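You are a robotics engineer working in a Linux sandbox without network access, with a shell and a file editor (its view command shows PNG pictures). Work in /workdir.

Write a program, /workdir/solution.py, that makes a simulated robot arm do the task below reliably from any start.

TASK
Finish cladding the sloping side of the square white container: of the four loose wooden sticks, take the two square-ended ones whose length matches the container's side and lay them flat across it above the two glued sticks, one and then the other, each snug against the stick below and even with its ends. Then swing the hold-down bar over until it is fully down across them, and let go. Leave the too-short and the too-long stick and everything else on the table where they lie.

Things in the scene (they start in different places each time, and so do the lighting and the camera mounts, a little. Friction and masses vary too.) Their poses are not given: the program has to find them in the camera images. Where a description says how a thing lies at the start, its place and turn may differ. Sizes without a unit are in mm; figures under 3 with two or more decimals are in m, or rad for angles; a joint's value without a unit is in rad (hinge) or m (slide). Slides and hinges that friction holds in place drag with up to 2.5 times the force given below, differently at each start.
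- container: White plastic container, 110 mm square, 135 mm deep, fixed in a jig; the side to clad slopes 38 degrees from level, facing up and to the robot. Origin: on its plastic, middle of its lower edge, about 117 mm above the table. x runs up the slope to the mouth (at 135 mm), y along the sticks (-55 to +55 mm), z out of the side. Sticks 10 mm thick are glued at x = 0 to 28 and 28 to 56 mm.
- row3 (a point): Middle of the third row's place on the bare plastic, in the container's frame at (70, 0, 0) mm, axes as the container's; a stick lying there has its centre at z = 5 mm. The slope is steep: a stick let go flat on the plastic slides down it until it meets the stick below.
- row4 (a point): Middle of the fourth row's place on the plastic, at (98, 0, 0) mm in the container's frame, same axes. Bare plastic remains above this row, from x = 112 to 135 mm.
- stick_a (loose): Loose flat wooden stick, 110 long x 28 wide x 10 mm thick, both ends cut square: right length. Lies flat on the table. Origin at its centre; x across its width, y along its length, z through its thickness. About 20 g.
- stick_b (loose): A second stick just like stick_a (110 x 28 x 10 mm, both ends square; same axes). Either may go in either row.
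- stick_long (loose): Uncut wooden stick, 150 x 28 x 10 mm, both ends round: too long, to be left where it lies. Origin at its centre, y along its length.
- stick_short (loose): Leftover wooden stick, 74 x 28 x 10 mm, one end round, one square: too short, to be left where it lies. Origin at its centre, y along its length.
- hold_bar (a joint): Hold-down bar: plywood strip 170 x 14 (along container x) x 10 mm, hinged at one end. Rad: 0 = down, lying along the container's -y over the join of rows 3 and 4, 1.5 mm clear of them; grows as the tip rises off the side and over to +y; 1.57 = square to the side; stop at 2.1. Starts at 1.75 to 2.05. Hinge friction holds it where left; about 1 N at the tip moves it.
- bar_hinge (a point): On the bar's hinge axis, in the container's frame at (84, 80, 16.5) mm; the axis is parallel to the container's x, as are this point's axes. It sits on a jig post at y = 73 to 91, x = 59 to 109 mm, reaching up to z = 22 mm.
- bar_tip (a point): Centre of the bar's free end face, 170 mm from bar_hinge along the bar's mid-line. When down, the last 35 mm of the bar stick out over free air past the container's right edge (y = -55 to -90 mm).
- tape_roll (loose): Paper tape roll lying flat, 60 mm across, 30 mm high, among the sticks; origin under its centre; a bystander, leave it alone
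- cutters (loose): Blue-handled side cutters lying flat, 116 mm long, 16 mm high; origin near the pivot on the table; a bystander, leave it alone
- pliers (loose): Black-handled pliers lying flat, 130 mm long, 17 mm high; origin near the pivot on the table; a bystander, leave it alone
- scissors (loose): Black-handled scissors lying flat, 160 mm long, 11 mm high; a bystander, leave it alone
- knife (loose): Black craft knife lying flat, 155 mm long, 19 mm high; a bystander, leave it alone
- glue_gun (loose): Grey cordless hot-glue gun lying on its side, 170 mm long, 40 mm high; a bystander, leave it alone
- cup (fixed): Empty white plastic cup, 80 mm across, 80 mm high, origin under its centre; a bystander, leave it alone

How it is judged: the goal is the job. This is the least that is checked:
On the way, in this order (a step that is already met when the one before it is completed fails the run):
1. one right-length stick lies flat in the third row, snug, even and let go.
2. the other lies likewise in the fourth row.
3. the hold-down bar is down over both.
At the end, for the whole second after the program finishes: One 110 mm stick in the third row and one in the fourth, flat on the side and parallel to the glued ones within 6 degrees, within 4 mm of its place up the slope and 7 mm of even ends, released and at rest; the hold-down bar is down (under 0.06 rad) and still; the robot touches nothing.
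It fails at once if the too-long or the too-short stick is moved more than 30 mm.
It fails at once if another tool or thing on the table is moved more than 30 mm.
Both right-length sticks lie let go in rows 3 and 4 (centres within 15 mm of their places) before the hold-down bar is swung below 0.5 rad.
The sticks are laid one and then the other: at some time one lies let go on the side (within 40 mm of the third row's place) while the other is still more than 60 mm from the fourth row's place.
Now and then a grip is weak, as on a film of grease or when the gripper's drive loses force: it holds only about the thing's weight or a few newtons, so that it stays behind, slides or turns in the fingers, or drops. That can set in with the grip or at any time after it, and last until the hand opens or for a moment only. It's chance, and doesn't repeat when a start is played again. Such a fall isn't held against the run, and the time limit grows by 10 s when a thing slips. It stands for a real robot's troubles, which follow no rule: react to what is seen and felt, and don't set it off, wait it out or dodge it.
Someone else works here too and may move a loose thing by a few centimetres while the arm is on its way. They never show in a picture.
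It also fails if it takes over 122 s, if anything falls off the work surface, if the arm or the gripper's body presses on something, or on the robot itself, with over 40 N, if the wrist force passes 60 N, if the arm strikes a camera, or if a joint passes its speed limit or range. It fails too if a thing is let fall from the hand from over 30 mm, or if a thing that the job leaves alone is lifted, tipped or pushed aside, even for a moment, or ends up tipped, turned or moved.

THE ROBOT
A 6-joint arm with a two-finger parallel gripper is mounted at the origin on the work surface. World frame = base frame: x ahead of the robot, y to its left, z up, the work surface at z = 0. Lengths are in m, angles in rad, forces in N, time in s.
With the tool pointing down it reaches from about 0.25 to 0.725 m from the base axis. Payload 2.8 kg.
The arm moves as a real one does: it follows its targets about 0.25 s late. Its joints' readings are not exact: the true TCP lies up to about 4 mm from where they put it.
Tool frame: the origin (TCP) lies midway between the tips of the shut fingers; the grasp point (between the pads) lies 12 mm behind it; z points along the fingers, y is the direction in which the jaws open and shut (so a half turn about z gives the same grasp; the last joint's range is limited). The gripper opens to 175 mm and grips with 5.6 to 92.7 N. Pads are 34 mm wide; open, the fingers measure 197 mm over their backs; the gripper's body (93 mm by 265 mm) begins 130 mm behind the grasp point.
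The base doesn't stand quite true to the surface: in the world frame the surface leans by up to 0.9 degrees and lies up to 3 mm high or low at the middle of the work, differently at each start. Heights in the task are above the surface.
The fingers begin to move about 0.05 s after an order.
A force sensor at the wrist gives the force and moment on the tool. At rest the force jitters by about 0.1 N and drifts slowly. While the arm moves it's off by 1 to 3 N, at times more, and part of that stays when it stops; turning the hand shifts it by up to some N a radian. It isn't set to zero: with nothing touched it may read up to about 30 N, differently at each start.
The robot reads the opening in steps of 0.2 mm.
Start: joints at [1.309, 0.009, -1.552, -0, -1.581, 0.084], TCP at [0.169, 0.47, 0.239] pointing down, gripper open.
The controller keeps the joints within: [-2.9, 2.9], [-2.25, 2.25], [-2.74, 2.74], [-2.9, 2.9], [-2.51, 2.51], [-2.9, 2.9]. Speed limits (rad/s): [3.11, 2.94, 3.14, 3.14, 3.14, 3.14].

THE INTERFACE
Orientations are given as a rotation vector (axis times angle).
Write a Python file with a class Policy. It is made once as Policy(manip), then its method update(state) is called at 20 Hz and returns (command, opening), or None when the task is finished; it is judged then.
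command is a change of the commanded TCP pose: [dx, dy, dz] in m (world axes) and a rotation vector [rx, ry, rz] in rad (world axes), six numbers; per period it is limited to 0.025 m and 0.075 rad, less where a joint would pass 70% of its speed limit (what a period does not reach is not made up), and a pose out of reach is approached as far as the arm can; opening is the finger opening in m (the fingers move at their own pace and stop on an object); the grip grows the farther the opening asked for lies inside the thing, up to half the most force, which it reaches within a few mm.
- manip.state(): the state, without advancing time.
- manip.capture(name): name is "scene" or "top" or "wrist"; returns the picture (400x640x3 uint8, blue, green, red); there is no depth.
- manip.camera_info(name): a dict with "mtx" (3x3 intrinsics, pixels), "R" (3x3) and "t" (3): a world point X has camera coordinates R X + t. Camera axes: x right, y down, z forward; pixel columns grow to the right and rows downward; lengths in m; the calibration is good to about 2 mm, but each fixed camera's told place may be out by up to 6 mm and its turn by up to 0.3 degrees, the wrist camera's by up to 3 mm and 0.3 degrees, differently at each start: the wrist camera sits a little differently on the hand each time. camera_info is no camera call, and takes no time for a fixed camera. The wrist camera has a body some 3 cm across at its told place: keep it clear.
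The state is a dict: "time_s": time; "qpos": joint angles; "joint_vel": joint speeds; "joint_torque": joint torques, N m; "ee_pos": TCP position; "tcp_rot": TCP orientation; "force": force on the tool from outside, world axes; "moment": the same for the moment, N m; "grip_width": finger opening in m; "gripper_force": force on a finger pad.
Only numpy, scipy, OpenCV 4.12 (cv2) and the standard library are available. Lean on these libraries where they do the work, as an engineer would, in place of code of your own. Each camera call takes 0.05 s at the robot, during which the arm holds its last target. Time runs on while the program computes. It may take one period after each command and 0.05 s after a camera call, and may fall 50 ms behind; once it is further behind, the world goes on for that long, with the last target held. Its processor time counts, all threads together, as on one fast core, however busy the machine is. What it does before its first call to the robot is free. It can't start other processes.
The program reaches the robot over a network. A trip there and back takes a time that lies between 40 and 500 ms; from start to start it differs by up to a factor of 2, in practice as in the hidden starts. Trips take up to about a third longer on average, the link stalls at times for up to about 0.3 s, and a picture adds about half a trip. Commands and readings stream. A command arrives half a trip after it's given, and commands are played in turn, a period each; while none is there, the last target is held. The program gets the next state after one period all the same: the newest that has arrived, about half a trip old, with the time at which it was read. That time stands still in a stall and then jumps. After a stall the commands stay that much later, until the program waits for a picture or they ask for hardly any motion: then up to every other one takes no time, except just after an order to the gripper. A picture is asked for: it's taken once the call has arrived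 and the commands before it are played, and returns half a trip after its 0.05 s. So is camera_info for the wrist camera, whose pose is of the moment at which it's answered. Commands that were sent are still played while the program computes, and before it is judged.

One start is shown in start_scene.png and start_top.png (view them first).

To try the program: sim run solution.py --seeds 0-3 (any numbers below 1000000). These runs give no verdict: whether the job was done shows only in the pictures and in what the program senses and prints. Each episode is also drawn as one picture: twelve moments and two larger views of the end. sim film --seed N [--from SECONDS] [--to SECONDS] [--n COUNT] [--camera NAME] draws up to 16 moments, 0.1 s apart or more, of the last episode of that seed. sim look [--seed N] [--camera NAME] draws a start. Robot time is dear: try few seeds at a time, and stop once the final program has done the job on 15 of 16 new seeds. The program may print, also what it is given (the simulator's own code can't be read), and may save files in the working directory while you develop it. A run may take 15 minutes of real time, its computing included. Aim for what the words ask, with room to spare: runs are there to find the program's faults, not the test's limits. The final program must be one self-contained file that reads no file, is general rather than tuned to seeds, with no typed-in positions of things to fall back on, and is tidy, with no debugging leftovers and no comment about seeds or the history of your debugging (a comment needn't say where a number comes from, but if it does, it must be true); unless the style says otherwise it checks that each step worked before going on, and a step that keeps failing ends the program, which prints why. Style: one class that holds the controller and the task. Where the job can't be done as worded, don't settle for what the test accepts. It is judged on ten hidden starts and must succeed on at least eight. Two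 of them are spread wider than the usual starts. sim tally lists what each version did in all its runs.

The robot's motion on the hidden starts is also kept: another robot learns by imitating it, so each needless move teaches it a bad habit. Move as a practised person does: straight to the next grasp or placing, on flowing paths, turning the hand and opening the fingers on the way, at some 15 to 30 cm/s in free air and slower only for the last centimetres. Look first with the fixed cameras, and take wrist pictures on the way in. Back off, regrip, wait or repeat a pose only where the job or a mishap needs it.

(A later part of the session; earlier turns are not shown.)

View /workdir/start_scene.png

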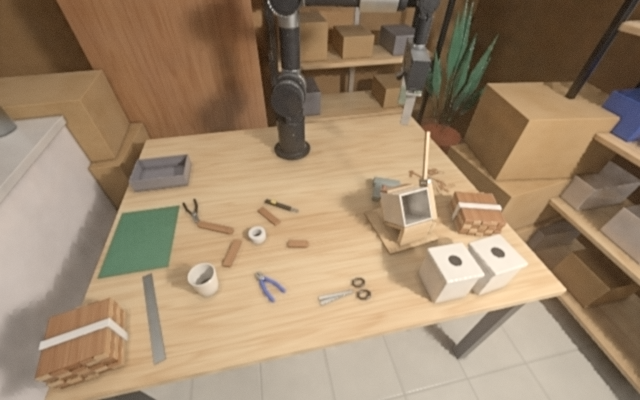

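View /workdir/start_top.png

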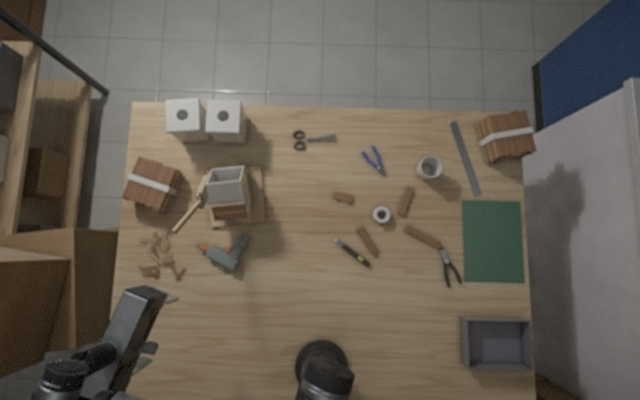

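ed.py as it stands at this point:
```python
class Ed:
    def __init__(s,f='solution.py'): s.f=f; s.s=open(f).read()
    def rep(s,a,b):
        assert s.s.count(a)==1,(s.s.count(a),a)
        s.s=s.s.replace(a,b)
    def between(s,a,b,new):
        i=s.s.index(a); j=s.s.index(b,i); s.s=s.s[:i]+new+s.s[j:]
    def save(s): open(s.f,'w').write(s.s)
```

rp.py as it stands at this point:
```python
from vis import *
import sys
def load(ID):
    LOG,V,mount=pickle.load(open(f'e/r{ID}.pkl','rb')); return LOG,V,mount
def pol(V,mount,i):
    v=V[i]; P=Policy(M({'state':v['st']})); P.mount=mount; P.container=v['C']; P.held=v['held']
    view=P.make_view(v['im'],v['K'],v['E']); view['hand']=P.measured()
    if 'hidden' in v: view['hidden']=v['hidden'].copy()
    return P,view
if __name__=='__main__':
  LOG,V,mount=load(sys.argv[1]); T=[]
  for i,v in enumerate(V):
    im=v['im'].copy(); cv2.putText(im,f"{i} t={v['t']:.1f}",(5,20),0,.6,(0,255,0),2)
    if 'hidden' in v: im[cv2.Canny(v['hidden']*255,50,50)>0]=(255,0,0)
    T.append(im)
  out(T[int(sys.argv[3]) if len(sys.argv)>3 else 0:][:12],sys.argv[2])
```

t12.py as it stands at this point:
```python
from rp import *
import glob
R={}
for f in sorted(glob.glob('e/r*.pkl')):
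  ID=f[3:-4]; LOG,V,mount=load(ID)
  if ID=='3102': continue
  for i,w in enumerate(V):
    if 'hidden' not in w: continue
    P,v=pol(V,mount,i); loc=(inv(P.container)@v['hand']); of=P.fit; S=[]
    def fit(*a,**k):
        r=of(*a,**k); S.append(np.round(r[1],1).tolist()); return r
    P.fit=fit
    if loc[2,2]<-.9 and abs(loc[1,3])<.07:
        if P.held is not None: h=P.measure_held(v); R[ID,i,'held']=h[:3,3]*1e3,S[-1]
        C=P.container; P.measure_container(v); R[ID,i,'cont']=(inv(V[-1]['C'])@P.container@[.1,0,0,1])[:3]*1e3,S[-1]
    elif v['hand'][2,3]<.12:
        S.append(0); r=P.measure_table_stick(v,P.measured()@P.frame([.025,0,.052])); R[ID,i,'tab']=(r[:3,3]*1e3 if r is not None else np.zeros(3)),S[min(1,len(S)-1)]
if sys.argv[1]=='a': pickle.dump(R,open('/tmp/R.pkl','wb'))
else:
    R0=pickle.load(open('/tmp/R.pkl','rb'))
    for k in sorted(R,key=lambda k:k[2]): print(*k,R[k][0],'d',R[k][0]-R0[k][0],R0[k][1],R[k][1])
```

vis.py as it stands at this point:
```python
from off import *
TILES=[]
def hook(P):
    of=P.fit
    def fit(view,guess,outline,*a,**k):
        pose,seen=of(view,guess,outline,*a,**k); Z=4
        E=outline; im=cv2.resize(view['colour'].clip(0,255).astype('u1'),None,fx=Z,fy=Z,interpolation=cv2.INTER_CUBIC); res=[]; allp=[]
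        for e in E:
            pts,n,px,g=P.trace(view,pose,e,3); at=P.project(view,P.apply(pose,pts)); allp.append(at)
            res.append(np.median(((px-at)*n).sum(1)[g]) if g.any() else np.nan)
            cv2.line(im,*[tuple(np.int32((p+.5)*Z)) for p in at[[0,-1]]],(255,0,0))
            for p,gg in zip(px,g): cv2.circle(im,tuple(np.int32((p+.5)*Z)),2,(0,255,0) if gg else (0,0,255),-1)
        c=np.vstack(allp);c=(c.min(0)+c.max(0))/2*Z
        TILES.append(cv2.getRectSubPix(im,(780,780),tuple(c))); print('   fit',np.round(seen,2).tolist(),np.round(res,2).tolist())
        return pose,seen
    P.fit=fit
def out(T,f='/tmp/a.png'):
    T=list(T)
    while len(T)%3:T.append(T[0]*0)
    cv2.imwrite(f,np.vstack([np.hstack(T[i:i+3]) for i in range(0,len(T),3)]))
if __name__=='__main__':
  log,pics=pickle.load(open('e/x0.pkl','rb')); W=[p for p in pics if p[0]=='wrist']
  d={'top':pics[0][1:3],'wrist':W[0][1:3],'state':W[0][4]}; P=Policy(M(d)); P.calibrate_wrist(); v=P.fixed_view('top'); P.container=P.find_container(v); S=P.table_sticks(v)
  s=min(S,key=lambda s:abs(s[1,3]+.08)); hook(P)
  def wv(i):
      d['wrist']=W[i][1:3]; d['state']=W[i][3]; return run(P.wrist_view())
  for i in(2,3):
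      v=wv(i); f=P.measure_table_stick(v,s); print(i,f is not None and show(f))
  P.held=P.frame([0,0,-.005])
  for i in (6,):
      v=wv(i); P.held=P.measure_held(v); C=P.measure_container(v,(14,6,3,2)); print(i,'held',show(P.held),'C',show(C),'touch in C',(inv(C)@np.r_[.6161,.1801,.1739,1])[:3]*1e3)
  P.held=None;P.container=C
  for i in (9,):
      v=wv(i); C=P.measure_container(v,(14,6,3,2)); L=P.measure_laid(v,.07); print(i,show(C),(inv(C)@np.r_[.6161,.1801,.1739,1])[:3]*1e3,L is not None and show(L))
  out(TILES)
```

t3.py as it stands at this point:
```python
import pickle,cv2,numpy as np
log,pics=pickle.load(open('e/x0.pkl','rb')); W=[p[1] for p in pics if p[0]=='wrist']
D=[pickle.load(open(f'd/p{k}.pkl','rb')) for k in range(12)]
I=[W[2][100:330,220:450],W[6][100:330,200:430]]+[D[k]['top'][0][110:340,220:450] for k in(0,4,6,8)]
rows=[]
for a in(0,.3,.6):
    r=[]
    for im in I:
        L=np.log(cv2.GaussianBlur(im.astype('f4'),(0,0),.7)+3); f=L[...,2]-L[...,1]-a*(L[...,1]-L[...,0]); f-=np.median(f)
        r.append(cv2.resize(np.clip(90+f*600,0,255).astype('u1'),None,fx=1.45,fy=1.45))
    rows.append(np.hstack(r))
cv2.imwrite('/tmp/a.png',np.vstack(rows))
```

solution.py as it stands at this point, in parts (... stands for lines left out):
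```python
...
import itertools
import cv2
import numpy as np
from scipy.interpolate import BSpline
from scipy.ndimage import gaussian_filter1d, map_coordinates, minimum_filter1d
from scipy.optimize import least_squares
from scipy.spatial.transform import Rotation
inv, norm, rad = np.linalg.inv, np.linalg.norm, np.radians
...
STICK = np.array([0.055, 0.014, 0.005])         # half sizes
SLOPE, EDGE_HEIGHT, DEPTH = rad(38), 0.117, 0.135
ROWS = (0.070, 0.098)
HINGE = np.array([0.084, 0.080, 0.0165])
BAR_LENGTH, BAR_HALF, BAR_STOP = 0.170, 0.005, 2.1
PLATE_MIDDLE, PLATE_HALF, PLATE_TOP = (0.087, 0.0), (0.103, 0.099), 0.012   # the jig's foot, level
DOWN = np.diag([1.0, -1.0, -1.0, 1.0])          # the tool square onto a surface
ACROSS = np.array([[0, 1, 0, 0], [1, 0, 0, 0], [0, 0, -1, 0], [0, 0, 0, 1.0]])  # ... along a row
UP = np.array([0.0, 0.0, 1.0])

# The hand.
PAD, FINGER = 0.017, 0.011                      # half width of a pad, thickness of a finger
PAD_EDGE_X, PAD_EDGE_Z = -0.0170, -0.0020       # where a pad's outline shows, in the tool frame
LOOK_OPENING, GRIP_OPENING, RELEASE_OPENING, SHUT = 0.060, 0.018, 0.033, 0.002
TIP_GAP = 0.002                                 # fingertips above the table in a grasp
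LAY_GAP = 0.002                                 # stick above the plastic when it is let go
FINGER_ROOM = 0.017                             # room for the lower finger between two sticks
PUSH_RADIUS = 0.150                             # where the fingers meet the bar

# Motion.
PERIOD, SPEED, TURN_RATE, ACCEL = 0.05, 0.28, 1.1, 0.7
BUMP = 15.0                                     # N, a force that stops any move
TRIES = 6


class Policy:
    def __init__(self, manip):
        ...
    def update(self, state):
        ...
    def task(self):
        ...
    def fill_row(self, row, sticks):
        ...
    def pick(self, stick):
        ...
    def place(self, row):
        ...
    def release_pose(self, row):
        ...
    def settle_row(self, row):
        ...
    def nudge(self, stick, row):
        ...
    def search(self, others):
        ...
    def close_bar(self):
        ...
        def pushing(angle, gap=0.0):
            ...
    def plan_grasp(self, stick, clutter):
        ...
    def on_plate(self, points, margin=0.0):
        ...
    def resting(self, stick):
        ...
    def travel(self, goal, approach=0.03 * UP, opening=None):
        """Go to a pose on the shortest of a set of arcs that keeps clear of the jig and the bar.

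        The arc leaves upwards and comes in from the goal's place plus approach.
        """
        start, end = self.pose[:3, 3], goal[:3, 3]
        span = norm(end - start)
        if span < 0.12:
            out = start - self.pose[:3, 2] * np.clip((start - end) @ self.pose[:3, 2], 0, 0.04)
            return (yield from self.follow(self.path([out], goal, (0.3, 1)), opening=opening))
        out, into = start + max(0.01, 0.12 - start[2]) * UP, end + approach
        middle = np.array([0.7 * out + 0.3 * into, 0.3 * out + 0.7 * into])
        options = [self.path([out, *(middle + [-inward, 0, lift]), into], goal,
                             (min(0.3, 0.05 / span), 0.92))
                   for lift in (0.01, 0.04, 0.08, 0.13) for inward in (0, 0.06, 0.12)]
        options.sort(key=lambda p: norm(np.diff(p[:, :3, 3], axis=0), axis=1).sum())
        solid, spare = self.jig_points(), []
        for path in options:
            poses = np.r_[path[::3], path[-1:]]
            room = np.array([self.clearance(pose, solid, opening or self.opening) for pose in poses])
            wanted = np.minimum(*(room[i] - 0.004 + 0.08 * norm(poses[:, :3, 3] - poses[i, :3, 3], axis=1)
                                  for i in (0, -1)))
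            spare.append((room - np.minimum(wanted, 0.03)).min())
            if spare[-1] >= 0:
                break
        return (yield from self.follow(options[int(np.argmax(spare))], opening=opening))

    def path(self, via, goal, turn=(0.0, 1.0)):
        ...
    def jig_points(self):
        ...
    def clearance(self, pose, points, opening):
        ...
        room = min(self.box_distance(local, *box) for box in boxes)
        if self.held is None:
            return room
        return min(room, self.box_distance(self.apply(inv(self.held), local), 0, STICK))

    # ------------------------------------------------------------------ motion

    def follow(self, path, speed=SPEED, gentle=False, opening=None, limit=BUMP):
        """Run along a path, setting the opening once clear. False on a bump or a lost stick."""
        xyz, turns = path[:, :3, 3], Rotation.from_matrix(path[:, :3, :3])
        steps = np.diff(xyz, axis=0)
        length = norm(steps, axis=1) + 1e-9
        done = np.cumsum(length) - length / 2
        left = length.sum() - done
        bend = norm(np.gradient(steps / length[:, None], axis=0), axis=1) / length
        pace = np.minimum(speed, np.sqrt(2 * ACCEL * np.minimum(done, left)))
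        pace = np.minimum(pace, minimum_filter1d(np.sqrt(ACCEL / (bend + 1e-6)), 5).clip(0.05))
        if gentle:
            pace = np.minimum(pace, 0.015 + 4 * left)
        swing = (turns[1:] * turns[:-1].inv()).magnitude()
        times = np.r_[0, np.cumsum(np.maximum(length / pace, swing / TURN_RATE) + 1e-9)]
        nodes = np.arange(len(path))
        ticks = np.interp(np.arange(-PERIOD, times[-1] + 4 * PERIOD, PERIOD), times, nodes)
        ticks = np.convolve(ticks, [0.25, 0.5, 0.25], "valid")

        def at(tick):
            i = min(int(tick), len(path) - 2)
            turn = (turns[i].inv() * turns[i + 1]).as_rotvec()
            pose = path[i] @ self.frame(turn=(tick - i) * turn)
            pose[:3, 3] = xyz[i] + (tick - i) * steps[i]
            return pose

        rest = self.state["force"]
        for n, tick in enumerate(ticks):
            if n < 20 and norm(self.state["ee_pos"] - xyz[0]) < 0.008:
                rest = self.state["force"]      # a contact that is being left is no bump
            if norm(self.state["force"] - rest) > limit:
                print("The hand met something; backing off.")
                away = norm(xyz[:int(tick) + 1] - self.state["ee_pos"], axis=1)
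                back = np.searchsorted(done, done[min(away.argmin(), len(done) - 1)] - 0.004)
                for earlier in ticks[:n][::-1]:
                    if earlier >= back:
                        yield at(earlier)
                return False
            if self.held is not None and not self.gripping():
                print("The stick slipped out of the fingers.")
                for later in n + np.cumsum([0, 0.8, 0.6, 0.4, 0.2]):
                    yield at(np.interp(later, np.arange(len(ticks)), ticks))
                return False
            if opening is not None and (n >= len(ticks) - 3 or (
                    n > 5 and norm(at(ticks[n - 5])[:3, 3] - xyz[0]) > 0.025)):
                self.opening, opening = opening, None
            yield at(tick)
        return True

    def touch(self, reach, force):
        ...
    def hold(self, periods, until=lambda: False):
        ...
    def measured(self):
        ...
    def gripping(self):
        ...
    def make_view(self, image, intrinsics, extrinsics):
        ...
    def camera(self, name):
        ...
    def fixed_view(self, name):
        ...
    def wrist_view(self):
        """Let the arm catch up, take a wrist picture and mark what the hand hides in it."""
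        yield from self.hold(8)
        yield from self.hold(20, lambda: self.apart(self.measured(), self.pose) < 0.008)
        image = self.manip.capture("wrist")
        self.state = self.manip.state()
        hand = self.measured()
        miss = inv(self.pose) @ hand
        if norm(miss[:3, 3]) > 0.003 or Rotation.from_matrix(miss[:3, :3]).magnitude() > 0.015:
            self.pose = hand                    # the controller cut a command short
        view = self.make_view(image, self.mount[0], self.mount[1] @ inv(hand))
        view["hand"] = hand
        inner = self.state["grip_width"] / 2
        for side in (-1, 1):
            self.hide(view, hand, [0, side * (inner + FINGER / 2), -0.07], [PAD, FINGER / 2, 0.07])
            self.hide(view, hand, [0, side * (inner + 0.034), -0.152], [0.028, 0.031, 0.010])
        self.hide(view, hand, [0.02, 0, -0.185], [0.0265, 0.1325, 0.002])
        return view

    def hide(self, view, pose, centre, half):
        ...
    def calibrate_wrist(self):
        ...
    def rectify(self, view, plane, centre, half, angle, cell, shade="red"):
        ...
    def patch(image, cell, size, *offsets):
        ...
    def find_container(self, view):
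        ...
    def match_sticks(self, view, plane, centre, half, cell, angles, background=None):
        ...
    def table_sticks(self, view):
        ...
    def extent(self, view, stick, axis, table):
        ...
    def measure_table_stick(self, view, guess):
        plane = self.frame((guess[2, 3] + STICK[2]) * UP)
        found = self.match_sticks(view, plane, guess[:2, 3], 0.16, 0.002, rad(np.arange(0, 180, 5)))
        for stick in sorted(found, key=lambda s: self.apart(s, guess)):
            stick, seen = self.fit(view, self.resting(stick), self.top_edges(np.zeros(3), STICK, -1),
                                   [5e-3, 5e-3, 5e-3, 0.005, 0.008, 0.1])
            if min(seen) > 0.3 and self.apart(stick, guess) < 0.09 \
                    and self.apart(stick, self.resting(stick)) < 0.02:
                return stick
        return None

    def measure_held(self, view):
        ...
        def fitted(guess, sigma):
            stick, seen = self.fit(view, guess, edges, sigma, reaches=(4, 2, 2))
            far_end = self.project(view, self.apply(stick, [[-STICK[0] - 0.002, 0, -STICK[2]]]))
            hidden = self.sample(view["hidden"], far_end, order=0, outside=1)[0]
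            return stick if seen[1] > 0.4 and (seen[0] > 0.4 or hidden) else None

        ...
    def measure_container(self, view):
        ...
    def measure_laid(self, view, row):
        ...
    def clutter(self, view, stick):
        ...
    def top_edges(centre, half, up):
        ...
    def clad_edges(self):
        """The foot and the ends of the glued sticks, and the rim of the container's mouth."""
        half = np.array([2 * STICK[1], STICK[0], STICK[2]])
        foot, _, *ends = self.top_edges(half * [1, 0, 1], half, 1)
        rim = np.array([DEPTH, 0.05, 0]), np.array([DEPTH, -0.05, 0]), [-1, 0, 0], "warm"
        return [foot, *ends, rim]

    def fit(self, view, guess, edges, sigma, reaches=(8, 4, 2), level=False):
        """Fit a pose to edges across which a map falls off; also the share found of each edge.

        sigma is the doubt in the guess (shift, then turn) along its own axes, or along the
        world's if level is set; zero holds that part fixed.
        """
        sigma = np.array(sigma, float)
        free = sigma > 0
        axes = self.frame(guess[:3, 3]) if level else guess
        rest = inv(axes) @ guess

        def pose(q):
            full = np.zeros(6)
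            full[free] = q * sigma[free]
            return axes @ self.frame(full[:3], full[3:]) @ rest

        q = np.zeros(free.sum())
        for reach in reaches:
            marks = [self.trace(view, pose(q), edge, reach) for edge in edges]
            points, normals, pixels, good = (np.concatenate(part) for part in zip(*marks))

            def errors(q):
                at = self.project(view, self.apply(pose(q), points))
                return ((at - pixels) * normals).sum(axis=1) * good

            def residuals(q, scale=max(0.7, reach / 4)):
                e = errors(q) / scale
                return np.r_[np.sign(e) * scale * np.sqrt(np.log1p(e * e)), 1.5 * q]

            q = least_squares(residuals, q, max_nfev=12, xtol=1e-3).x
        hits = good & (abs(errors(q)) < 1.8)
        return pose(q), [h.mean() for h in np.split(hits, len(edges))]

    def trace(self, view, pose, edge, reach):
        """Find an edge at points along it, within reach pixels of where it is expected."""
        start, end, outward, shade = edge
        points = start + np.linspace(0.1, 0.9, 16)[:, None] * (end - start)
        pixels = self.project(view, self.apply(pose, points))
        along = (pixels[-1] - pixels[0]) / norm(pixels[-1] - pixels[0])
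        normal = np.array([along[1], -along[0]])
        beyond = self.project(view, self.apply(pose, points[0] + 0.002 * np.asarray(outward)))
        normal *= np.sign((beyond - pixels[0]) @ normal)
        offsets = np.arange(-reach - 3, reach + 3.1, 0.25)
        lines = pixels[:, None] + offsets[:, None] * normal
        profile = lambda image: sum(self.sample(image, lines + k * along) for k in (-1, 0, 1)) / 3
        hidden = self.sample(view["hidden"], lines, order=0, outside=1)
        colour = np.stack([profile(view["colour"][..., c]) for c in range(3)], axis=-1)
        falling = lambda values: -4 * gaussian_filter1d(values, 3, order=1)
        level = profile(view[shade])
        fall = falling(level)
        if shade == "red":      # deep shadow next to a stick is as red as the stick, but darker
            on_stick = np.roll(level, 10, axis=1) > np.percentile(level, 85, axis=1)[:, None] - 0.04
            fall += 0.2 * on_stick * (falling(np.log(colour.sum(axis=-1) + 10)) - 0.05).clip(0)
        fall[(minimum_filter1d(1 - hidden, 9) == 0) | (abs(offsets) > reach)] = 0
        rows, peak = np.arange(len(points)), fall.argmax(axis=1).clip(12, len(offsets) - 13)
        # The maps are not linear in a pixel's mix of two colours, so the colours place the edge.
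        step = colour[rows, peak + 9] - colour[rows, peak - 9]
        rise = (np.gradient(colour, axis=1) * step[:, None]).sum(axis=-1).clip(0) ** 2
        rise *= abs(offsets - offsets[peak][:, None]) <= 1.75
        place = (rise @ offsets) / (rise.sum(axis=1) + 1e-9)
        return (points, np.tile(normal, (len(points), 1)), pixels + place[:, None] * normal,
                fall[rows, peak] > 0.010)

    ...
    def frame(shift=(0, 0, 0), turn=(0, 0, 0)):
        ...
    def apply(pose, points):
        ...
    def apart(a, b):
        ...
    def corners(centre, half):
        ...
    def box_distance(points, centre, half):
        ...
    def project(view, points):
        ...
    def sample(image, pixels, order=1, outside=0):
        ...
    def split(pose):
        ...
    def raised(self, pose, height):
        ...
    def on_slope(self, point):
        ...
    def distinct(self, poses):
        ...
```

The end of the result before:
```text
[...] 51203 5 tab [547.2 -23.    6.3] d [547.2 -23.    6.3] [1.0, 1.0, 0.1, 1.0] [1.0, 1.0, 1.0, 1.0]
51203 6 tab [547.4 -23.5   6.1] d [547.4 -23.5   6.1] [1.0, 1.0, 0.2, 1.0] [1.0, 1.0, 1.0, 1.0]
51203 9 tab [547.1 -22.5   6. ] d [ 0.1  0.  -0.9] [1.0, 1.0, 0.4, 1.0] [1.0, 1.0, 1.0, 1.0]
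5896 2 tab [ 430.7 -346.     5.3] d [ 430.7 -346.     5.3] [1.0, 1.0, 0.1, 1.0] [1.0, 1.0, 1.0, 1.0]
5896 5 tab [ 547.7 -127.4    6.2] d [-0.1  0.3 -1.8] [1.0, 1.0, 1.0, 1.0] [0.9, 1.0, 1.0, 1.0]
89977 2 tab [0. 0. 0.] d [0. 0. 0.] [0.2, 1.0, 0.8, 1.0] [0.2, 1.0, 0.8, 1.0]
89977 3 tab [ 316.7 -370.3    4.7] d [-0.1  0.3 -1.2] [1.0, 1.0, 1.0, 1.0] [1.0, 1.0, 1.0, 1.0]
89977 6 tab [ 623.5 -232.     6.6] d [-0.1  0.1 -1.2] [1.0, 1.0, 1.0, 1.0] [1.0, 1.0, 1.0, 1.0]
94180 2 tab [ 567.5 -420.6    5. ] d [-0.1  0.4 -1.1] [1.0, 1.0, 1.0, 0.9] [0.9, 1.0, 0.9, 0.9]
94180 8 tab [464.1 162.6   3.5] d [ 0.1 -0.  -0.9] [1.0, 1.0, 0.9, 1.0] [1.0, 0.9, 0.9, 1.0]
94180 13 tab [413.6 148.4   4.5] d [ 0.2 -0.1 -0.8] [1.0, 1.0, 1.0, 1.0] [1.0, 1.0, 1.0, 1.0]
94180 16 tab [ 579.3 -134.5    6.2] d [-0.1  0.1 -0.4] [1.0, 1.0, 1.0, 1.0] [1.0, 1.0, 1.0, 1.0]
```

```bash
cd /workdir; python3 - <<'E'
from ed import Ed
e=Ed()
e.rep('''if shade == "red":      # deep shadow next to a stick is as red as the stick, but darker''','''if shadows:             # deep shadow next to a stick is as red as the stick, but darker''')
e.rep("def trace(self, view, pose, edge, reach):","def trace(self, view, pose, edge, reach, shadows):")
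e.rep("edge, reach) for edge","edge, reach, shadows) for edge")
e.rep("level=False):","level=False, shadows=False):")
e.rep('''0.005, 0.008, 0.1])
            if min(seen) > 0.3 and self.apart(stick, guess) < 0.09 \\''','''0.005, 0.008, 0.1], shadows=True)
            if min(seen[:2]) > 0.3 and sum(seen[2:]) > 0.9 and self.apart(stick, guess) < 0.09 \\''')
e.rep('''            out = start - self.pose[:3, 2] * np.clip((start - end) @ self.pose[:3, 2], 0, 0.04)
            return (yield from self.follow(self.path([out], goal, (0.3, 1)), opening=opening))
''','''            back = -self.pose[:3, 2] * np.clip((start - end) @ self.pose[:3, 2], 0, 0.045)
            path = self.path([start + 0.6 * back, start + back], goal, (0.4, 1))
            return (yield from self.follow(path, careful=True, opening=opening))
''')
e.rep("gentle=False, opening","gentle=False, careful=False, opening")
e.rep('''        swing = (turns''','''        if careful:
            pace = np.minimum(pace, 0.025 + 5 * done)
        swing = (turns''')
e.rep('''"""Run along a path, setting the opening once clear. False on a bump or a lost stick."""''','''"""Run along a path, setting the opening once clear. False on a bump or a lost stick.

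        gentle slows the last centimetres, careful the first.
        """''')
e.save()
E
sed -i 's/P.trace(view,pose,e,3)/P.trace(view,pose,e,3,k.get("shadows",False))/' vis.py
cat > inj2.py <<'E'

_C=Policy
class Policy(_C):
    def follow(s,path,speed=SPEED,**k):
        if not(k.get('gentle') and speed<.16): return (yield from super().follow(path,speed,**k))
        goal=path[-1]; up=s.frame([0,0,-.003])
        yield from super().follow(path@up if False else s.path([p[:3,3] for p in (s.raised(goal@up,.02),)],goal@up,(0,.6)),speed,**k)
        yield from s.hold(14); f0=s.state['force']
        for i in range(120):
            if (f0-s.state['force'])@goal[:3,2]>1.5: break
            yield s.pose@s.frame([0,0,.0001])
        print('   GAP','place' if s.held is not None else 'pick',round((inv(goal)@s.measured())[2,3]*1e3,1))
        yield s.pose@s.frame([0,0,-.004])
        yield from s.hold(10)
        yield goal
        return True
E
cat solution.py devtail.py inj2.py > dev.py; sim run dev.py --seeds 21-24 | grep -E "seed|peaks|GAP|held|laid|dC|touch"
```

```text
seed 21: ran (51.16 s, 0.64 s of it while the program computed)
  peaks (forces smoothed over 0.04 s; joint_speed as a share of its limit): {'wrist_N': 15.18, 'joint_speed': 0.62}
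       GAP pick -0.7
    15.3 held [ 0.7 -0.4 -3.7][ 0.  -0.3 -0. ] [0.9 1.  0.3 0.6]
      dC True [ -3.3 -11.5   1.7][ 1.3 -0.  -0. ] [1. 1. 1. 0.]
       GAP place 2.5
      dC True [ 0.3 -0.2  1.5][ 0.4  0.1 -0.1] [1.  0.4 1.  0.8]
    23.4 laid [69.5 -1.1  5. ][ 89.1   0.  180. ] [1. 1. 1. 1.]
       GAP pick 0.8
    35.2 held [-0.8 -0.3 -4. ][ 0.  -0.4 -0. ] [0.9 1.  0.2 0.6]
      dC True [-0.5 -0.2 -1.8][-0.5 -0.  -0. ] [1.  1.  1.  0.1]
       GAP place 1.4
      dC True [ 1.  -0.1  1. ][ 0.1 -0.   0. ] [1.  0.8 1.  1. ]
    43.2 laid [97.6 -0.1  5. ][ 90.   0. 180.] [1. 1. 1. 1.]
    48.6 touch True [ 84.4 -51.7  21.6]
    Both sticks are laid and the bar is down.
seed 22: ran (48.3 s, 0.65 s of it while the program computed)
  peaks (forces smoothed over 0.04 s; joint_speed as a share of its limit): {'wrist_N': 23.89, 'joint_speed': 0.57}
       GAP pick 2.6
    14.8 held [ 0.2 -0.2 -4.1][-0.1 -0.5  0. ] [0.8 1.  0.3 0.6]
      dC True [-1.3 -3.4 -3.3][ 1.9 -0.   0. ] [1.  1.  1.  0.1]
       GAP place 1.0
      dC True [ 0.6 -0.7  0.7][-0.2 -0.1  0.1] [1.  0.5 1.  0.8]
    22.1 laid [69.8 -1.7  5. ][ 90.1   0.  180. ] [1.  0.9 1.  1. ]
       GAP pick -0.1
    32.5 held [-0.7 -0.2 -4. ][-0.  -0.5  0. ] [0.9 1.  0.2 0.6]
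      dC True [-0.6  0.3 -0.6][ 0.2 -0.  -0. ] [1.  1.  1.  0.1]
       GAP place 2.0
      dC True [ 1.3 -0.1  1.1][ 0.   0.1 -0.1] [1.  0.9 1.  1. ]
    40.2 laid [97.5 -0.6  5. ][ 89.9   0.  180. ] [1.  0.9 1.  1. ]
    45.8 touch True [ 84.3 -52.9  20.8]
    Both sticks are laid and the bar is down.
seed 23: ran (47.99 s, 0.61 s of it while the program computed)
  peaks (forces smoothed over 0.04 s; joint_speed as a share of its limit): {'wrist_N': 15.89, 'joint_speed': 0.39}; upsets: ['stick_a was moved 27 mm at 3.9 s']
       GAP pick -1.7
    13.5 held [ 0.6 -0.2 -3.7][ 0.1 -0.4 -0. ] [0.9 1.  0.2 0.5]
      dC True [-2.4  1.   0.6][ 0.8 -0.   0.1] [1.  1.  1.  0.3]
       GAP place 1.1
      dC True [ 0.5 -1.1  0.8][ 0.  -0.1  0.1] [1.  0.4 1.  0.8]
    20.8 laid [69.5 -0.3  5. ][ 90.3   0.  180. ] [1.  0.9 1.  1. ]
       GAP pick 0.2
    33.7 held [ 0.5 -0.2 -3.5][ 0.  -0.2 -0. ] [0.9 1.  0.2 0.5]
      dC True [-0.7  0.7 -1.3][-0. -0.  0.] [1.  1.  1.  0.1]
       GAP place 0.2
      dC True [1. 0. 2.][ 0.3 -0.  -0. ] [1.  0.8 1.  1. ]
    40.6 laid [97.5 -1.7  5. ][  89.9    0.  -180. ] [1. 1. 1. 1.]
    45.6 touch True [ 84.3 -52.8  21.9]
    Both sticks are laid and the bar is down.
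seed 24: ran (49.9 s, 0.64 s of it while the program computed)
  peaks (forces smoothed over 0.04 s; joint_speed as a share of its limit): {'wrist_N': 24.75, 'joint_speed': 0.52}; upsets: ['stick_a was moved 35 mm at 4.3 s']
       GAP pick 3.5
    16.5 held [-0.9 -0.2 -2.9][0.1 0.  0. ] [0.  1.  0.2 0.6]
      dC True [  4.6 -10.5  -1.3][ 0.5 -0.1  0.2] [1.  1.  1.  0.5]
       GAP place 2.6
      dC True [ 0.1 -1.2  0. ][-0.4 -0.2  0.1] [1.  0.4 1.  0.7]
    24.6 laid [69.5  0.5  5. ][ 90.1   0.  180. ] [1.  0.8 1.  1. ]
       GAP pick -1.0
    34.9 held [ 0.9 -0.4 -3. ][-0. -0.  0.] [0.  1.  0.3 0.6]
      dC True [-0.6  0.4 -1.3][ 0.3 -0.   0. ] [1.  1.  1.  0.1]
       GAP place 1.5
      dC True [1.  0.3 1.7][ 0.1 -0.   0. ] [1.  0.8 1.  1. ]
    42.4 laid [97.4 -1.1  5. ][ 89.8  -0.  180. ] [1. 1. 1. 1.]
    47.5 touch True [ 83.9 -53.   21.6]
    Both sticks are laid and the bar is down.
seed 21 drawn, picture: /workdir/pics/film_34_21.png
seed 22 drawn, picture: /workdir/pics/film_34_22.png
seed 23 drawn, picture: /workdir/pics/film_34_23.png
seed 24 drawn, picture: /workdir/pics/film_34_24.png
```

```bash
cd /workdir; cat > t13.py <<'E'
from rp import *
G={51203:(-.7,.8),35151:(2.6,-.1),110201:(-1.7,.2),16622:(3.5,-1.)}
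T=[];DATA=[]
for ID in G:
  LOG,V,mount=load(ID)
  for i,gap in zip((2,5),G[ID]):
    P,v=pol(V,mount,i); r=P.measure_table_stick(v,P.measured()@P.frame([.025,0,.052]))
    truth=r[2,3]*1e3+2-gap; DATA.append((ID,i,V[i],mount,truth)); loc=inv(v['hand'])@r
    if loc[0,0]<0: r=r@P.frame(turn=np.pi*UP)
    print(ID,gap,'z',round(r[2,3]*1e3,1),'true',round(truth,1),show(inv(v['hand'])@r),V[i]['st']['joint_vel'].round(2).tolist())
    col=[]
    rt=r.copy(); rt[2,3]=truth/1e3; eye=inv(V[i]['E'])[:3,3]; rt[:3,3]=eye+(r[:3,3]-eye)*(truth/1e3-eye[2])/(r[2,3]-eye[2])
    for e in P.top_edges(np.zeros(3),STICK,-1)[1::-1]:
        Z=9; im=cv2.resize(V[i]['im'],None,fx=Z,fy=Z,interpolation=cv2.INTER_CUBIC)
        pts,n,px,g=P.trace(v,r,e,3,True); at=P.project(v,P.apply(rt,pts))
        cv2.line(im,*[tuple(np.int32((p+.5)*Z)) for p in at[[0,-1]]],(255,0,0))
        for p in px: cv2.circle(im,tuple(np.int32((p+.5)*Z)),2,(0,255,0),-1)
        col.append(cv2.getRectSubPix(im,(460,220),tuple(at.mean(0)*Z)))
    t=np.vstack(col); cv2.putText(t,str(gap),(5,25),0,.9,(0,0,255),2); T.append(t)
cv2.imwrite('/tmp/a.png',np.vstack([np.hstack(T[:4]),np.hstack(T[4:])])); pickle.dump(DATA,open('truth.pkl','wb'))
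E
python3 t13.py
```

View /tmp/a.png

```text
51203 -0.7 z 7.3 true 10.0 [16.9 -6.6 45.5] [-4.7 -0.   0. ] [0.0, 0.0, 0.01, -0.0, 0.0, -0.0]
51203 0.8 z 6.1 true 7.3 [16.  -9.9 47. ] [-0.6  0.1  0.3] [-0.0, 0.0, -0.0, -0.0, 0.0, -0.0]
35151 2.6 z 3.0 true 2.4 [24.5  0.6 49.6] [-2.2 -0.1  0. ] [-0.0, 0.0, 0.0, 0.0, 0.0, 0.0]
35151 -0.1 z 1.2 true 3.3 [22.9 -0.5 51.8] [-1.9  0.   0. ] [-0.0, 0.01, 0.0, -0.0, 0.0, -0.0]
110201 -1.7 z 5.7 true 9.4 [48.  12.7 47.4] [-3.9  0.   0. ] [-0.0, 0.01, 0.0, -0.0, 0.01, -0.0]
110201 0.2 z 8.7 true 10.5 [21.  -0.8 44.3] [-1.4 -0.1 -0. ] [-0.0, 0.0, -0.0, 0.0, 0.0, 0.0]
16622 3.5 z 1.9 true 0.4 [-7.6 17.9 50.9] [-1.1 -0.   0. ] [-0.0, 0.01, 0.0, -0.0, 0.0, -0.0]
16622 -1.0 z 0.9 true 3.9 [10.6 -3.9 52. ] [-3.3  0.   0. ] [-0.0, 0.01, -0.0, 0.0, 0.0, -0.0]
```

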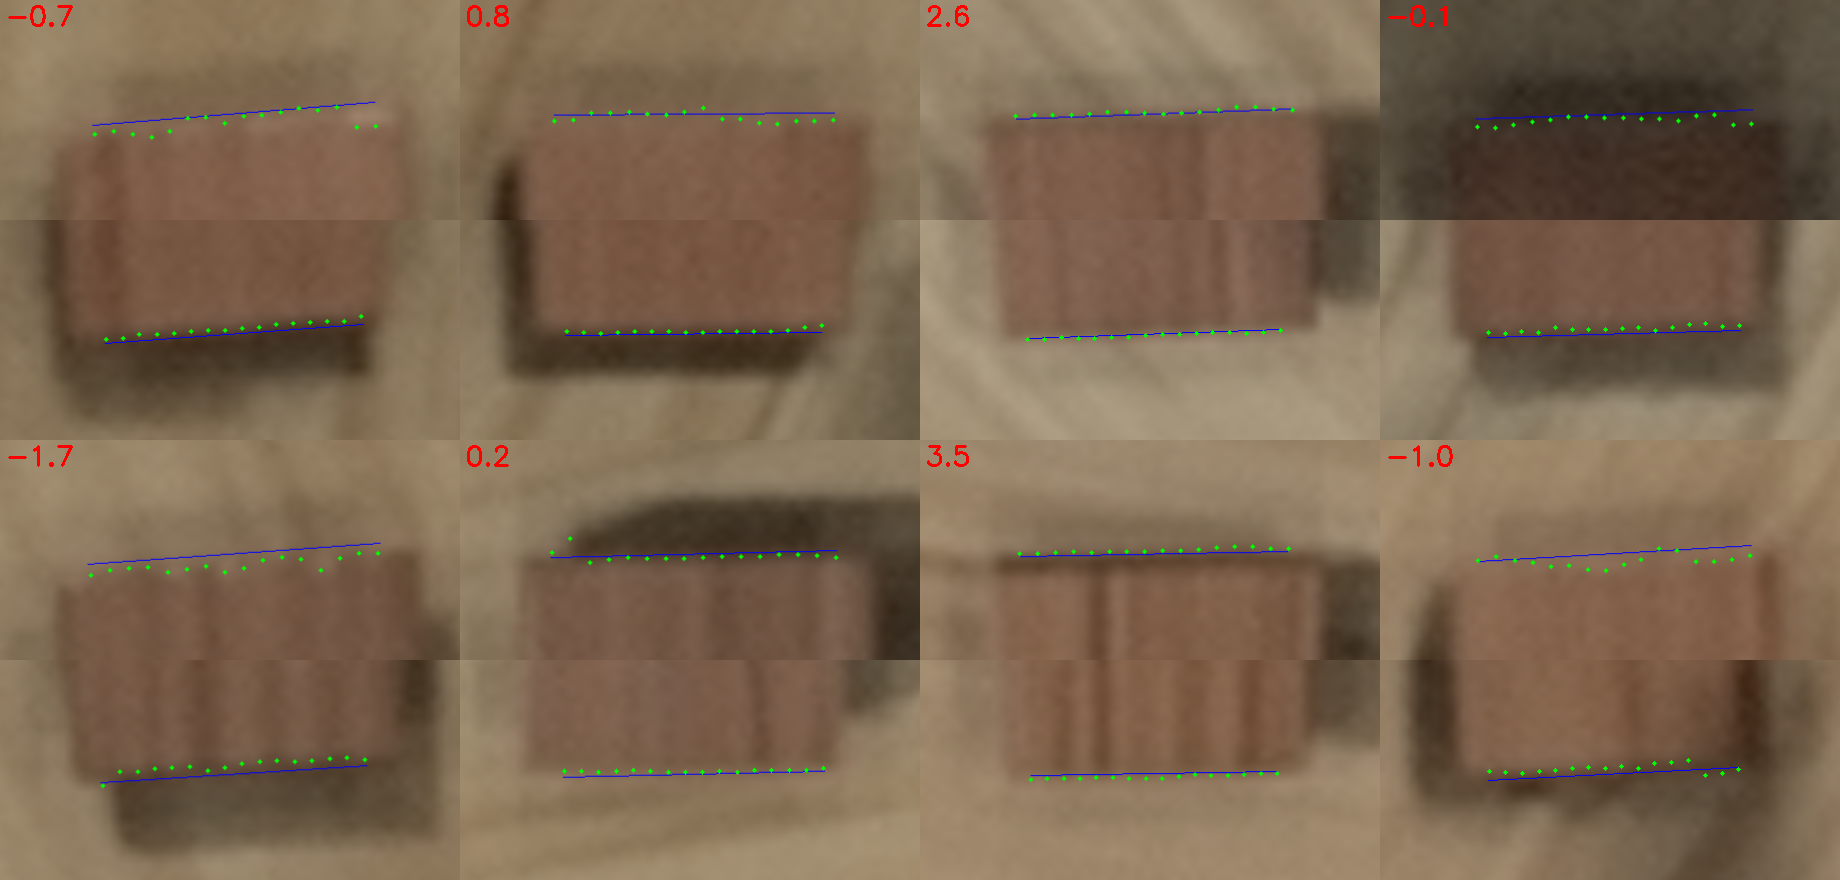

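```bash
cd /workdir; cat > t14.py <<'E'
from rp import *
import types,inspect,textwrap
DATA=pickle.load(open('truth.pkl','rb'))
src=textwrap.dedent(inspect.getsource(Policy.trace))
def variant(mode,w=2.5):
    s=src
    if mode!='cur':
        s=s.replace("    return (points,","""    if shadows:
        if MODE=='red': f=level
        elif MODE=='rg': f=np.log(colour[...,2]+3)-np.log(colour[...,1]+3)
        elif MODE=='lin':
            f=level-level[rows,peak+11][:,None]; f=f*colour[...,1]
        g=falling(f).clip(0)**PW*(abs(offsets-offsets[peak][:,None])<=W)
        p2=(g@offsets)/(g.sum(1)+1e-9); place=MIX*p2+(1-MIX)*place
    return (points,""")
    return s
import solution
for mode,W,PW,MIX in [('cur',0,0,0),('red',2.5,2,1),('red',2.5,1,1),('red',3.5,1,1),('red',3.5,2,1),('rg',2.5,2,1),('lin',2.5,2,1),('red',2.5,1,.5),('red',3.5,1,.5)]:
  for sil in (0,1):
    ns=dict(vars(solution),MODE=mode,W=W,PW=PW,MIX=MIX); exec(variant(mode),ns); E=[]
    for ID,i,w,mount,truth in DATA:
        P,v=pol({i:w},mount,i); P.trace=types.MethodType(ns['trace'],P)
        r=P.measure_table_stick(v,P.measured()@P.frame([.025,0,.052]))
        if r is None: E.append(np.nan); continue
        if sil:
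            eye=P.apply(inv(r),inv(w['E'])[:3,3]); ed=[]
            for a,b,o,n in P.top_edges(np.zeros(3),STICK,-1):
                d=.01*UP*((eye-a)@o>0); ed.append((a+d,b+d,o,n))
            r,_=P.fit(v,r,ed,[5e-3,5e-3,5e-3,.005,.008,.1],(4,2),shadows=True)
        E.append(r[2,3]*1e3-truth)
    E=np.array(E); print(mode,W,PW,MIX,sil,E,round(np.nanmean(E),1),round(np.nanstd(E),2))
E
python3 t14.py
```

```text
cur 0 0 0 0 [-2.7 -1.2  0.6 -2.1 -3.7 -1.8  1.5 -3. ] -1.5 1.68
cur 0 0 0 1 [-3.3 -1.9  0.1 -2.8 -3.9 -2.2 -1.5 -4.6] -2.5 1.37
red 2.5 2 1 0 [ 0.4  2.  -0.9 -0.4 -1.5 -0.1  0.2  1.4] 0.1 1.08
red 2.5 2 1 1 [-0.   1.2 -1.5 -1.1 -1.5 -0.4 -3.   0.3] -0.7 1.24
red 2.5 1 1 0 [-0.3  1.3 -1.  -0.6 -2.  -0.7  0.1  0.9] -0.3 0.98
red 2.5 1 1 1 [-0.8  0.6 -1.6 -1.3 -2.  -1.1 -3.1 -0.4] -1.2 1.03
red 3.5 1 1 0 [-0.1  1.5 -0.9 -0.7 -1.7 -0.4  0.3  1.3] -0.1 1.02
red 3.5 1 1 1 [-0.6  0.7 -1.5 -1.4 -1.7 -0.7 -2.9  0. ] -1.0 1.06
red 3.5 2 1 0 [ 0.8  2.1 -0.8 -0.6 -1.2  0.1  0.4  1.8] 0.3 1.13
red 3.5 2 1 1 [ 0.4  1.4 -1.4 -1.2 -1.2 -0.1 -2.8  0.7] -0.5 1.3
rg 2.5 2 1 0 [ 1.4  3.7 -0.4 -0.2 -0.5  1.4  0.5  2.3] 1.0 1.39
rg 2.5 2 1 1 [ 1.   3.1 -1.  -1.  -0.2  1.2 -2.6  1. ] 0.2 1.66
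lin 2.5 2 1 0 [-1.1  0.1 -0.1 -1.1 -1.9 -1.1  0.4  0.6] -0.5 0.83
lin 2.5 2 1 1 [-1.6 -0.6 -0.7 -1.8 -2.  -1.5 -2.9 -0.6] -1.5 0.74
red 2.5 1 0.5 0 [-1.6  0.2 -0.2 -1.1 -2.8 -1.3  0.7 -0.7] -0.9 1.03
red 2.5 1 0.5 1 [-2.  -0.7 -0.8 -1.8 -3.  -1.6 -2.4 -2.1] -1.8 0.71
red 3.5 1 0.5 0 [-1.5  0.2 -0.2 -1.3 -2.7 -1.1  0.8 -0.5] -0.8 1.02
red 3.5 1 0.5 1 [-1.9 -0.6 -0.8 -1.9 -2.8 -1.5 -2.3 -1.9] -1.7 0.69
```

```bash
cd /workdir; python3 t12.py a >/dev/null; python3 - <<'E'
from ed import Ed
e=Ed()
e.between("        # The maps are not linear","        return (points,",'''        # The maps are not linear in a pixel's mix of two colours; these measures are.
        if loose:
            slope = falling((level - level[rows, peak + 11][:, None]) * colour[..., 1])
        else:
            step = colour[rows, peak + 9] - colour[rows, peak - 9]
            slope = (np.gradient(colour, axis=1) * step[:, None]).sum(axis=-1)
        weight = slope.clip(0) ** 2 * (abs(offsets - offsets[peak][:, None]) <= (2.5 if loose else 1.75))
        place = (weight @ offsets) / (weight.sum(axis=1) + 1e-9)
''')
e.s=e.s.replace("shadows=","loose=").replace("reach, shadows","reach, loose").replace("if shadows:             #","if loose:               #")
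e.rep('''"""Find an edge at points along it, within reach pixels of where it is expected."""''','''"""Find an edge at points along it, within reach pixels of where it is expected.

        A loose stick's edge is placed by hue, as the light on its bevel is different every time.
        """''')
e.rep("sigma, reaches=(4, 2, 2))","sigma, reaches=(4, 2, 2), loose=True)")
e.rep("[0.02, 0, -0.185], [0.0265, 0.1325, 0.002]","[0.01, 0, -0.164], [0.020, 0.1325, 0.001]")
e.rep("LAY_GAP = 0.002 ","LAY_GAP = 0.003 ")
e.rep("TURN_RATE, ACCEL = 0.05, 0.28, 1.1, 0.7","TURN_RATE, ACCEL = 0.05, 0.28, 1.0, 0.7")
e.save()
E
sed -i 's/"shadows"/"loose"/' vis.py; python3 t12.py b | grep -v cont
```

```text
110201 3 held [ 0.9 -0.2 -3.9] d [ 0.3  0.  -0.2] [0.9, 1.0, 0.2, 0.5] [0.9, 1.0, 0.3, 0.6]
110201 6 held [ 0.8 -0.2 -3.6] d [ 0.3 -0.  -0.1] [0.9, 1.0, 0.2, 0.5] [0.9, 1.0, 0.3, 0.6]
12385 3 held [ 0.4 -0.5 -3.1] d [-0.  0. -0.] [0.9, 1.0, 0.3, 0.6] [0.9, 1.0, 0.3, 0.6]
12385 7 held [ 0.3 -0.4 -3.5] d [-0.1  0.3  0.2] [1.0, 1.0, 0.3, 0.6] [1.0, 1.0, 0.3, 0.6]
16622 3 held [-0.4 -0.1 -3.1] d [ 0.5  0.  -0.1] [0.0, 1.0, 0.2, 0.6] [0.0, 1.0, 0.2, 0.6]
16622 6 held [ 1.5 -0.3 -3.1] d [ 0.5  0.  -0.1] [0.0, 1.0, 0.3, 0.6] [0.0, 1.0, 0.3, 0.6]
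35151 3 held [ 0.4 -0.2 -4.4] d [ 0.2 -0.  -0.3] [0.8, 1.0, 0.3, 0.6] [0.9, 1.0, 0.3, 0.6]
35151 6 held [-0.4 -0.3 -3.9] d [ 0.3 -0.1  0.1] [0.9, 1.0, 0.2, 0.6] [0.9, 1.0, 0.2, 0.6]
38045 3 held [ 0.2 -0.4 -1.9] d [ 0.5  0.1 -0.3] [0.9, 1.0, 0.2, 0.5] [0.9, 1.0, 0.3, 0.6]
38045 9 held [ 0.7 -0.3 -3.4] d [ 0.5  0.1 -0.5] [0.9, 1.0, 0.2, 0.5] [0.9, 1.0, 0.3, 0.6]
38045 12 held [ 0.2 -0.3 -2.2] d [ 0.5  0.  -0.4] [0.9, 1.0, 0.3, 0.5] [0.9, 1.0, 0.3, 0.6]
41626 3 held [35.2 -0.1  4.3] d [ 0.3 -0.  -0.2] [0.9, 1.0, 0.7, 0.6] [0.9, 1.0, 0.7, 0.7]
41626 6 held [-0.2 -0.3 -3.7] d [ 0.7  0.  -0.6] [0.9, 1.0, 0.2, 0.6] [0.9, 1.0, 0.2, 0.6]
51203 3 held [ 0.9 -0.4 -3.7] d [ 0.3  0.  -0. ] [0.9, 1.0, 0.3, 0.6] [0.9, 1.0, 0.3, 0.6]
51203 6 held [-0.6 -0.4 -4.1] d [ 0.2 -0.1 -0.1] [0.9, 1.0, 0.2, 0.6] [0.9, 1.0, 0.2, 0.6]
5896 3 held [ 1.2 -0.2 -3.9] d [ 0.7  0.2 -0.6] [0.9, 1.0, 0.2, 0.6] [1.0, 1.0, 0.3, 0.6]
5896 6 held [ 0.2 -0.3 -1.9] d [ 0.6  0.3 -0.4] [0.9, 1.0, 0.2, 0.6] [1.0, 1.0, 0.3, 0.5]
89977 4 held [ 1.6 -0.3 -3. ] d [ 0.5  0.  -0.4] [0.9, 1.0, 0.3, 0.6] [0.9, 1.0, 0.3, 0.6]
89977 7 held [ 0.8 -0.4 -2.8] d [ 0.4 -0.  -0.2] [0.9, 1.0, 0.3, 0.6] [0.9, 1.0, 0.3, 0.6]
94180 3 held [-0.2 -0.4 -2.9] d [ 0.6  0.  -0. ] [0.0, 1.0, 0.2, 0.6] [0.0, 1.0, 0.3, 0.6]
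94180 9 held [ 1.5 -0.1 -3.7] d [ 0.6  0.1 -0.7] [0.9, 1.0, 0.3, 0.6] [0.9, 1.0, 0.3, 0.6]
94180 14 held [ 1.  -0.1 -3.3] d [ 0.6  0.  -0.5] [0.5, 1.0, 0.3, 0.6] [0.5, 1.0, 0.3, 0.6]
94180 17 held [ 0.4 -0.4 -2.4] d [ 0.7 -0.1 -0.5] [0.9, 1.0, 0.2, 0.5] [0.9, 1.0, 0.3, 0.5]
110201 2 tab [ 424.1 -322.5    7.4] d [ 0.2 -0.1  1.8] [1.0, 1.0, 1.0, 0.8] [1.0, 1.0, 1.0, 1.0]
110201 5 tab [ 624.8 -350.3    9.4] d [0.5 0.2 0.7] [0.9, 1.0, 1.0, 1.0] [1.0, 1.0, 1.0, 1.0]
12385 2 tab [ 524.5 -376.1    4.7] d [ 0.1 -0.  -0.4] [1.0, 1.0, 1.0, 1.0] [1.0, 1.0, 1.0, 1.0]
12385 6 tab [495.6 -45.3   4.6] d [ 0.2 -0.1  1.8] [1.0, 1.0, 1.0, 1.0] [1.0, 1.0, 1.0, 1.0]
16622 2 tab [ 518.1 -364.6    0.8] d [-0.3 -0.3 -1.1] [1.0, 1.0, 0.9, 1.0] [1.0, 1.0, 1.0, 1.0]
16622 5 tab [502.5 -72.5   4.5] d [-0.6  0.7  3.6] [1.0, 1.0, 1.0, 1.0] [1.0, 1.0, 1.0, 1.0]
35151 2 tab [680.2 -16.1   2.2] d [ 0.1 -0.3 -0.7] [1.0, 1.0, 1.0, 1.0] [1.0, 1.0, 1.0, 1.0]
35151 5 tab [567.    4.6   2.2] d [-0.  -0.2  1. ] [1.0, 1.0, 1.0, 1.0] [1.0, 1.0, 1.0, 1.0]
38045 2 tab [ 356.4 -240.1   -2.6] d [-0.5 -0.6 -1.6] [0.9, 1.0, 0.2, 1.0] [0.9, 1.0, 0.5, 1.0]
38045 8 tab [407.5  93.6  -1. ] d [-0.8  0.5  3.5] [0.9, 1.0, 1.0, 1.0] [1.0, 1.0, 1.0, 1.0]
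38045 11 tab [420.9 -87.4   0.1] d [ 0.6 -0.8  1.5] [0.6, 1.0, 1.0, 0.9] [1.0, 1.0, 1.0, 1.0]
41626 2 tab [534.3 -85.7   5.2] d [-0.   0.1 -1. ] [1.0, 1.0, 1.0, 0.9] [1.0, 1.0, 1.0, 1.0]
41626 5 tab [ 637.  -149.2    4.2] d [ 0.  -0.  -0.7] [1.0, 1.0, 1.0, 1.0] [1.0, 1.0, 1.0, 1.0]
51203 2 tab [ 522.2 -424.1    8.9] d [-0.5  0.   1.6] [1.0, 0.9, 0.6, 1.0] [1.0, 1.0, 1.0, 1.0]
51203 5 tab [546.8 -23.    7.4] d [-0.4 -0.   1.3] [1.0, 1.0, 1.0, 1.0] [1.0, 1.0, 1.0, 1.0]
5896 2 tab [ 430.5 -345.     8.2] d [-0.2  0.9  2.9] [1.0, 1.0, 1.0, 1.0] [1.0, 1.0, 1.0, 1.0]
5896 5 tab [ 547.6 -127.7    7. ] d [-0.1 -0.3  0.7] [0.9, 1.0, 1.0, 1.0] [1.0, 1.0, 1.0, 1.0]
89977 2 tab [0. 0. 0.] d [0. 0. 0.] [0.2, 1.0, 0.8, 1.0] [0.2, 1.0, 0.8, 1.0]
89977 3 tab [ 316.8 -370.8    6.1] d [ 0.  -0.4  1.5] [1.0, 1.0, 1.0, 1.0] [1.0, 1.0, 1.0, 1.0]
89977 6 tab [ 623.7 -232.     7.9] d [ 0.2 -0.   1.3] [1.0, 1.0, 1.0, 1.0] [1.0, 1.0, 1.0, 1.0]
94180 2 tab [ 567.5 -421.2    6.8] d [ 0.  -0.5  1.8] [0.9, 1.0, 0.9, 0.9] [1.0, 1.0, 1.0, 1.0]
94180 8 tab [463.8 163.5   6.6] d [-0.3  0.8  3. ] [1.0, 0.9, 0.9, 1.0] [1.0, 1.0, 1.0, 1.0]
94180 13 tab [413.5 149.2   7.2] d [-0.1  0.7  2.8] [1.0, 1.0, 1.0, 1.0] [1.0, 1.0, 1.0, 1.0]
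94180 16 tab [ 579.8 -134.8    7.7] d [ 0.5 -0.3  1.5] [1.0, 1.0, 1.0, 1.0] [1.0, 1.0, 1.0, 1.0]
```

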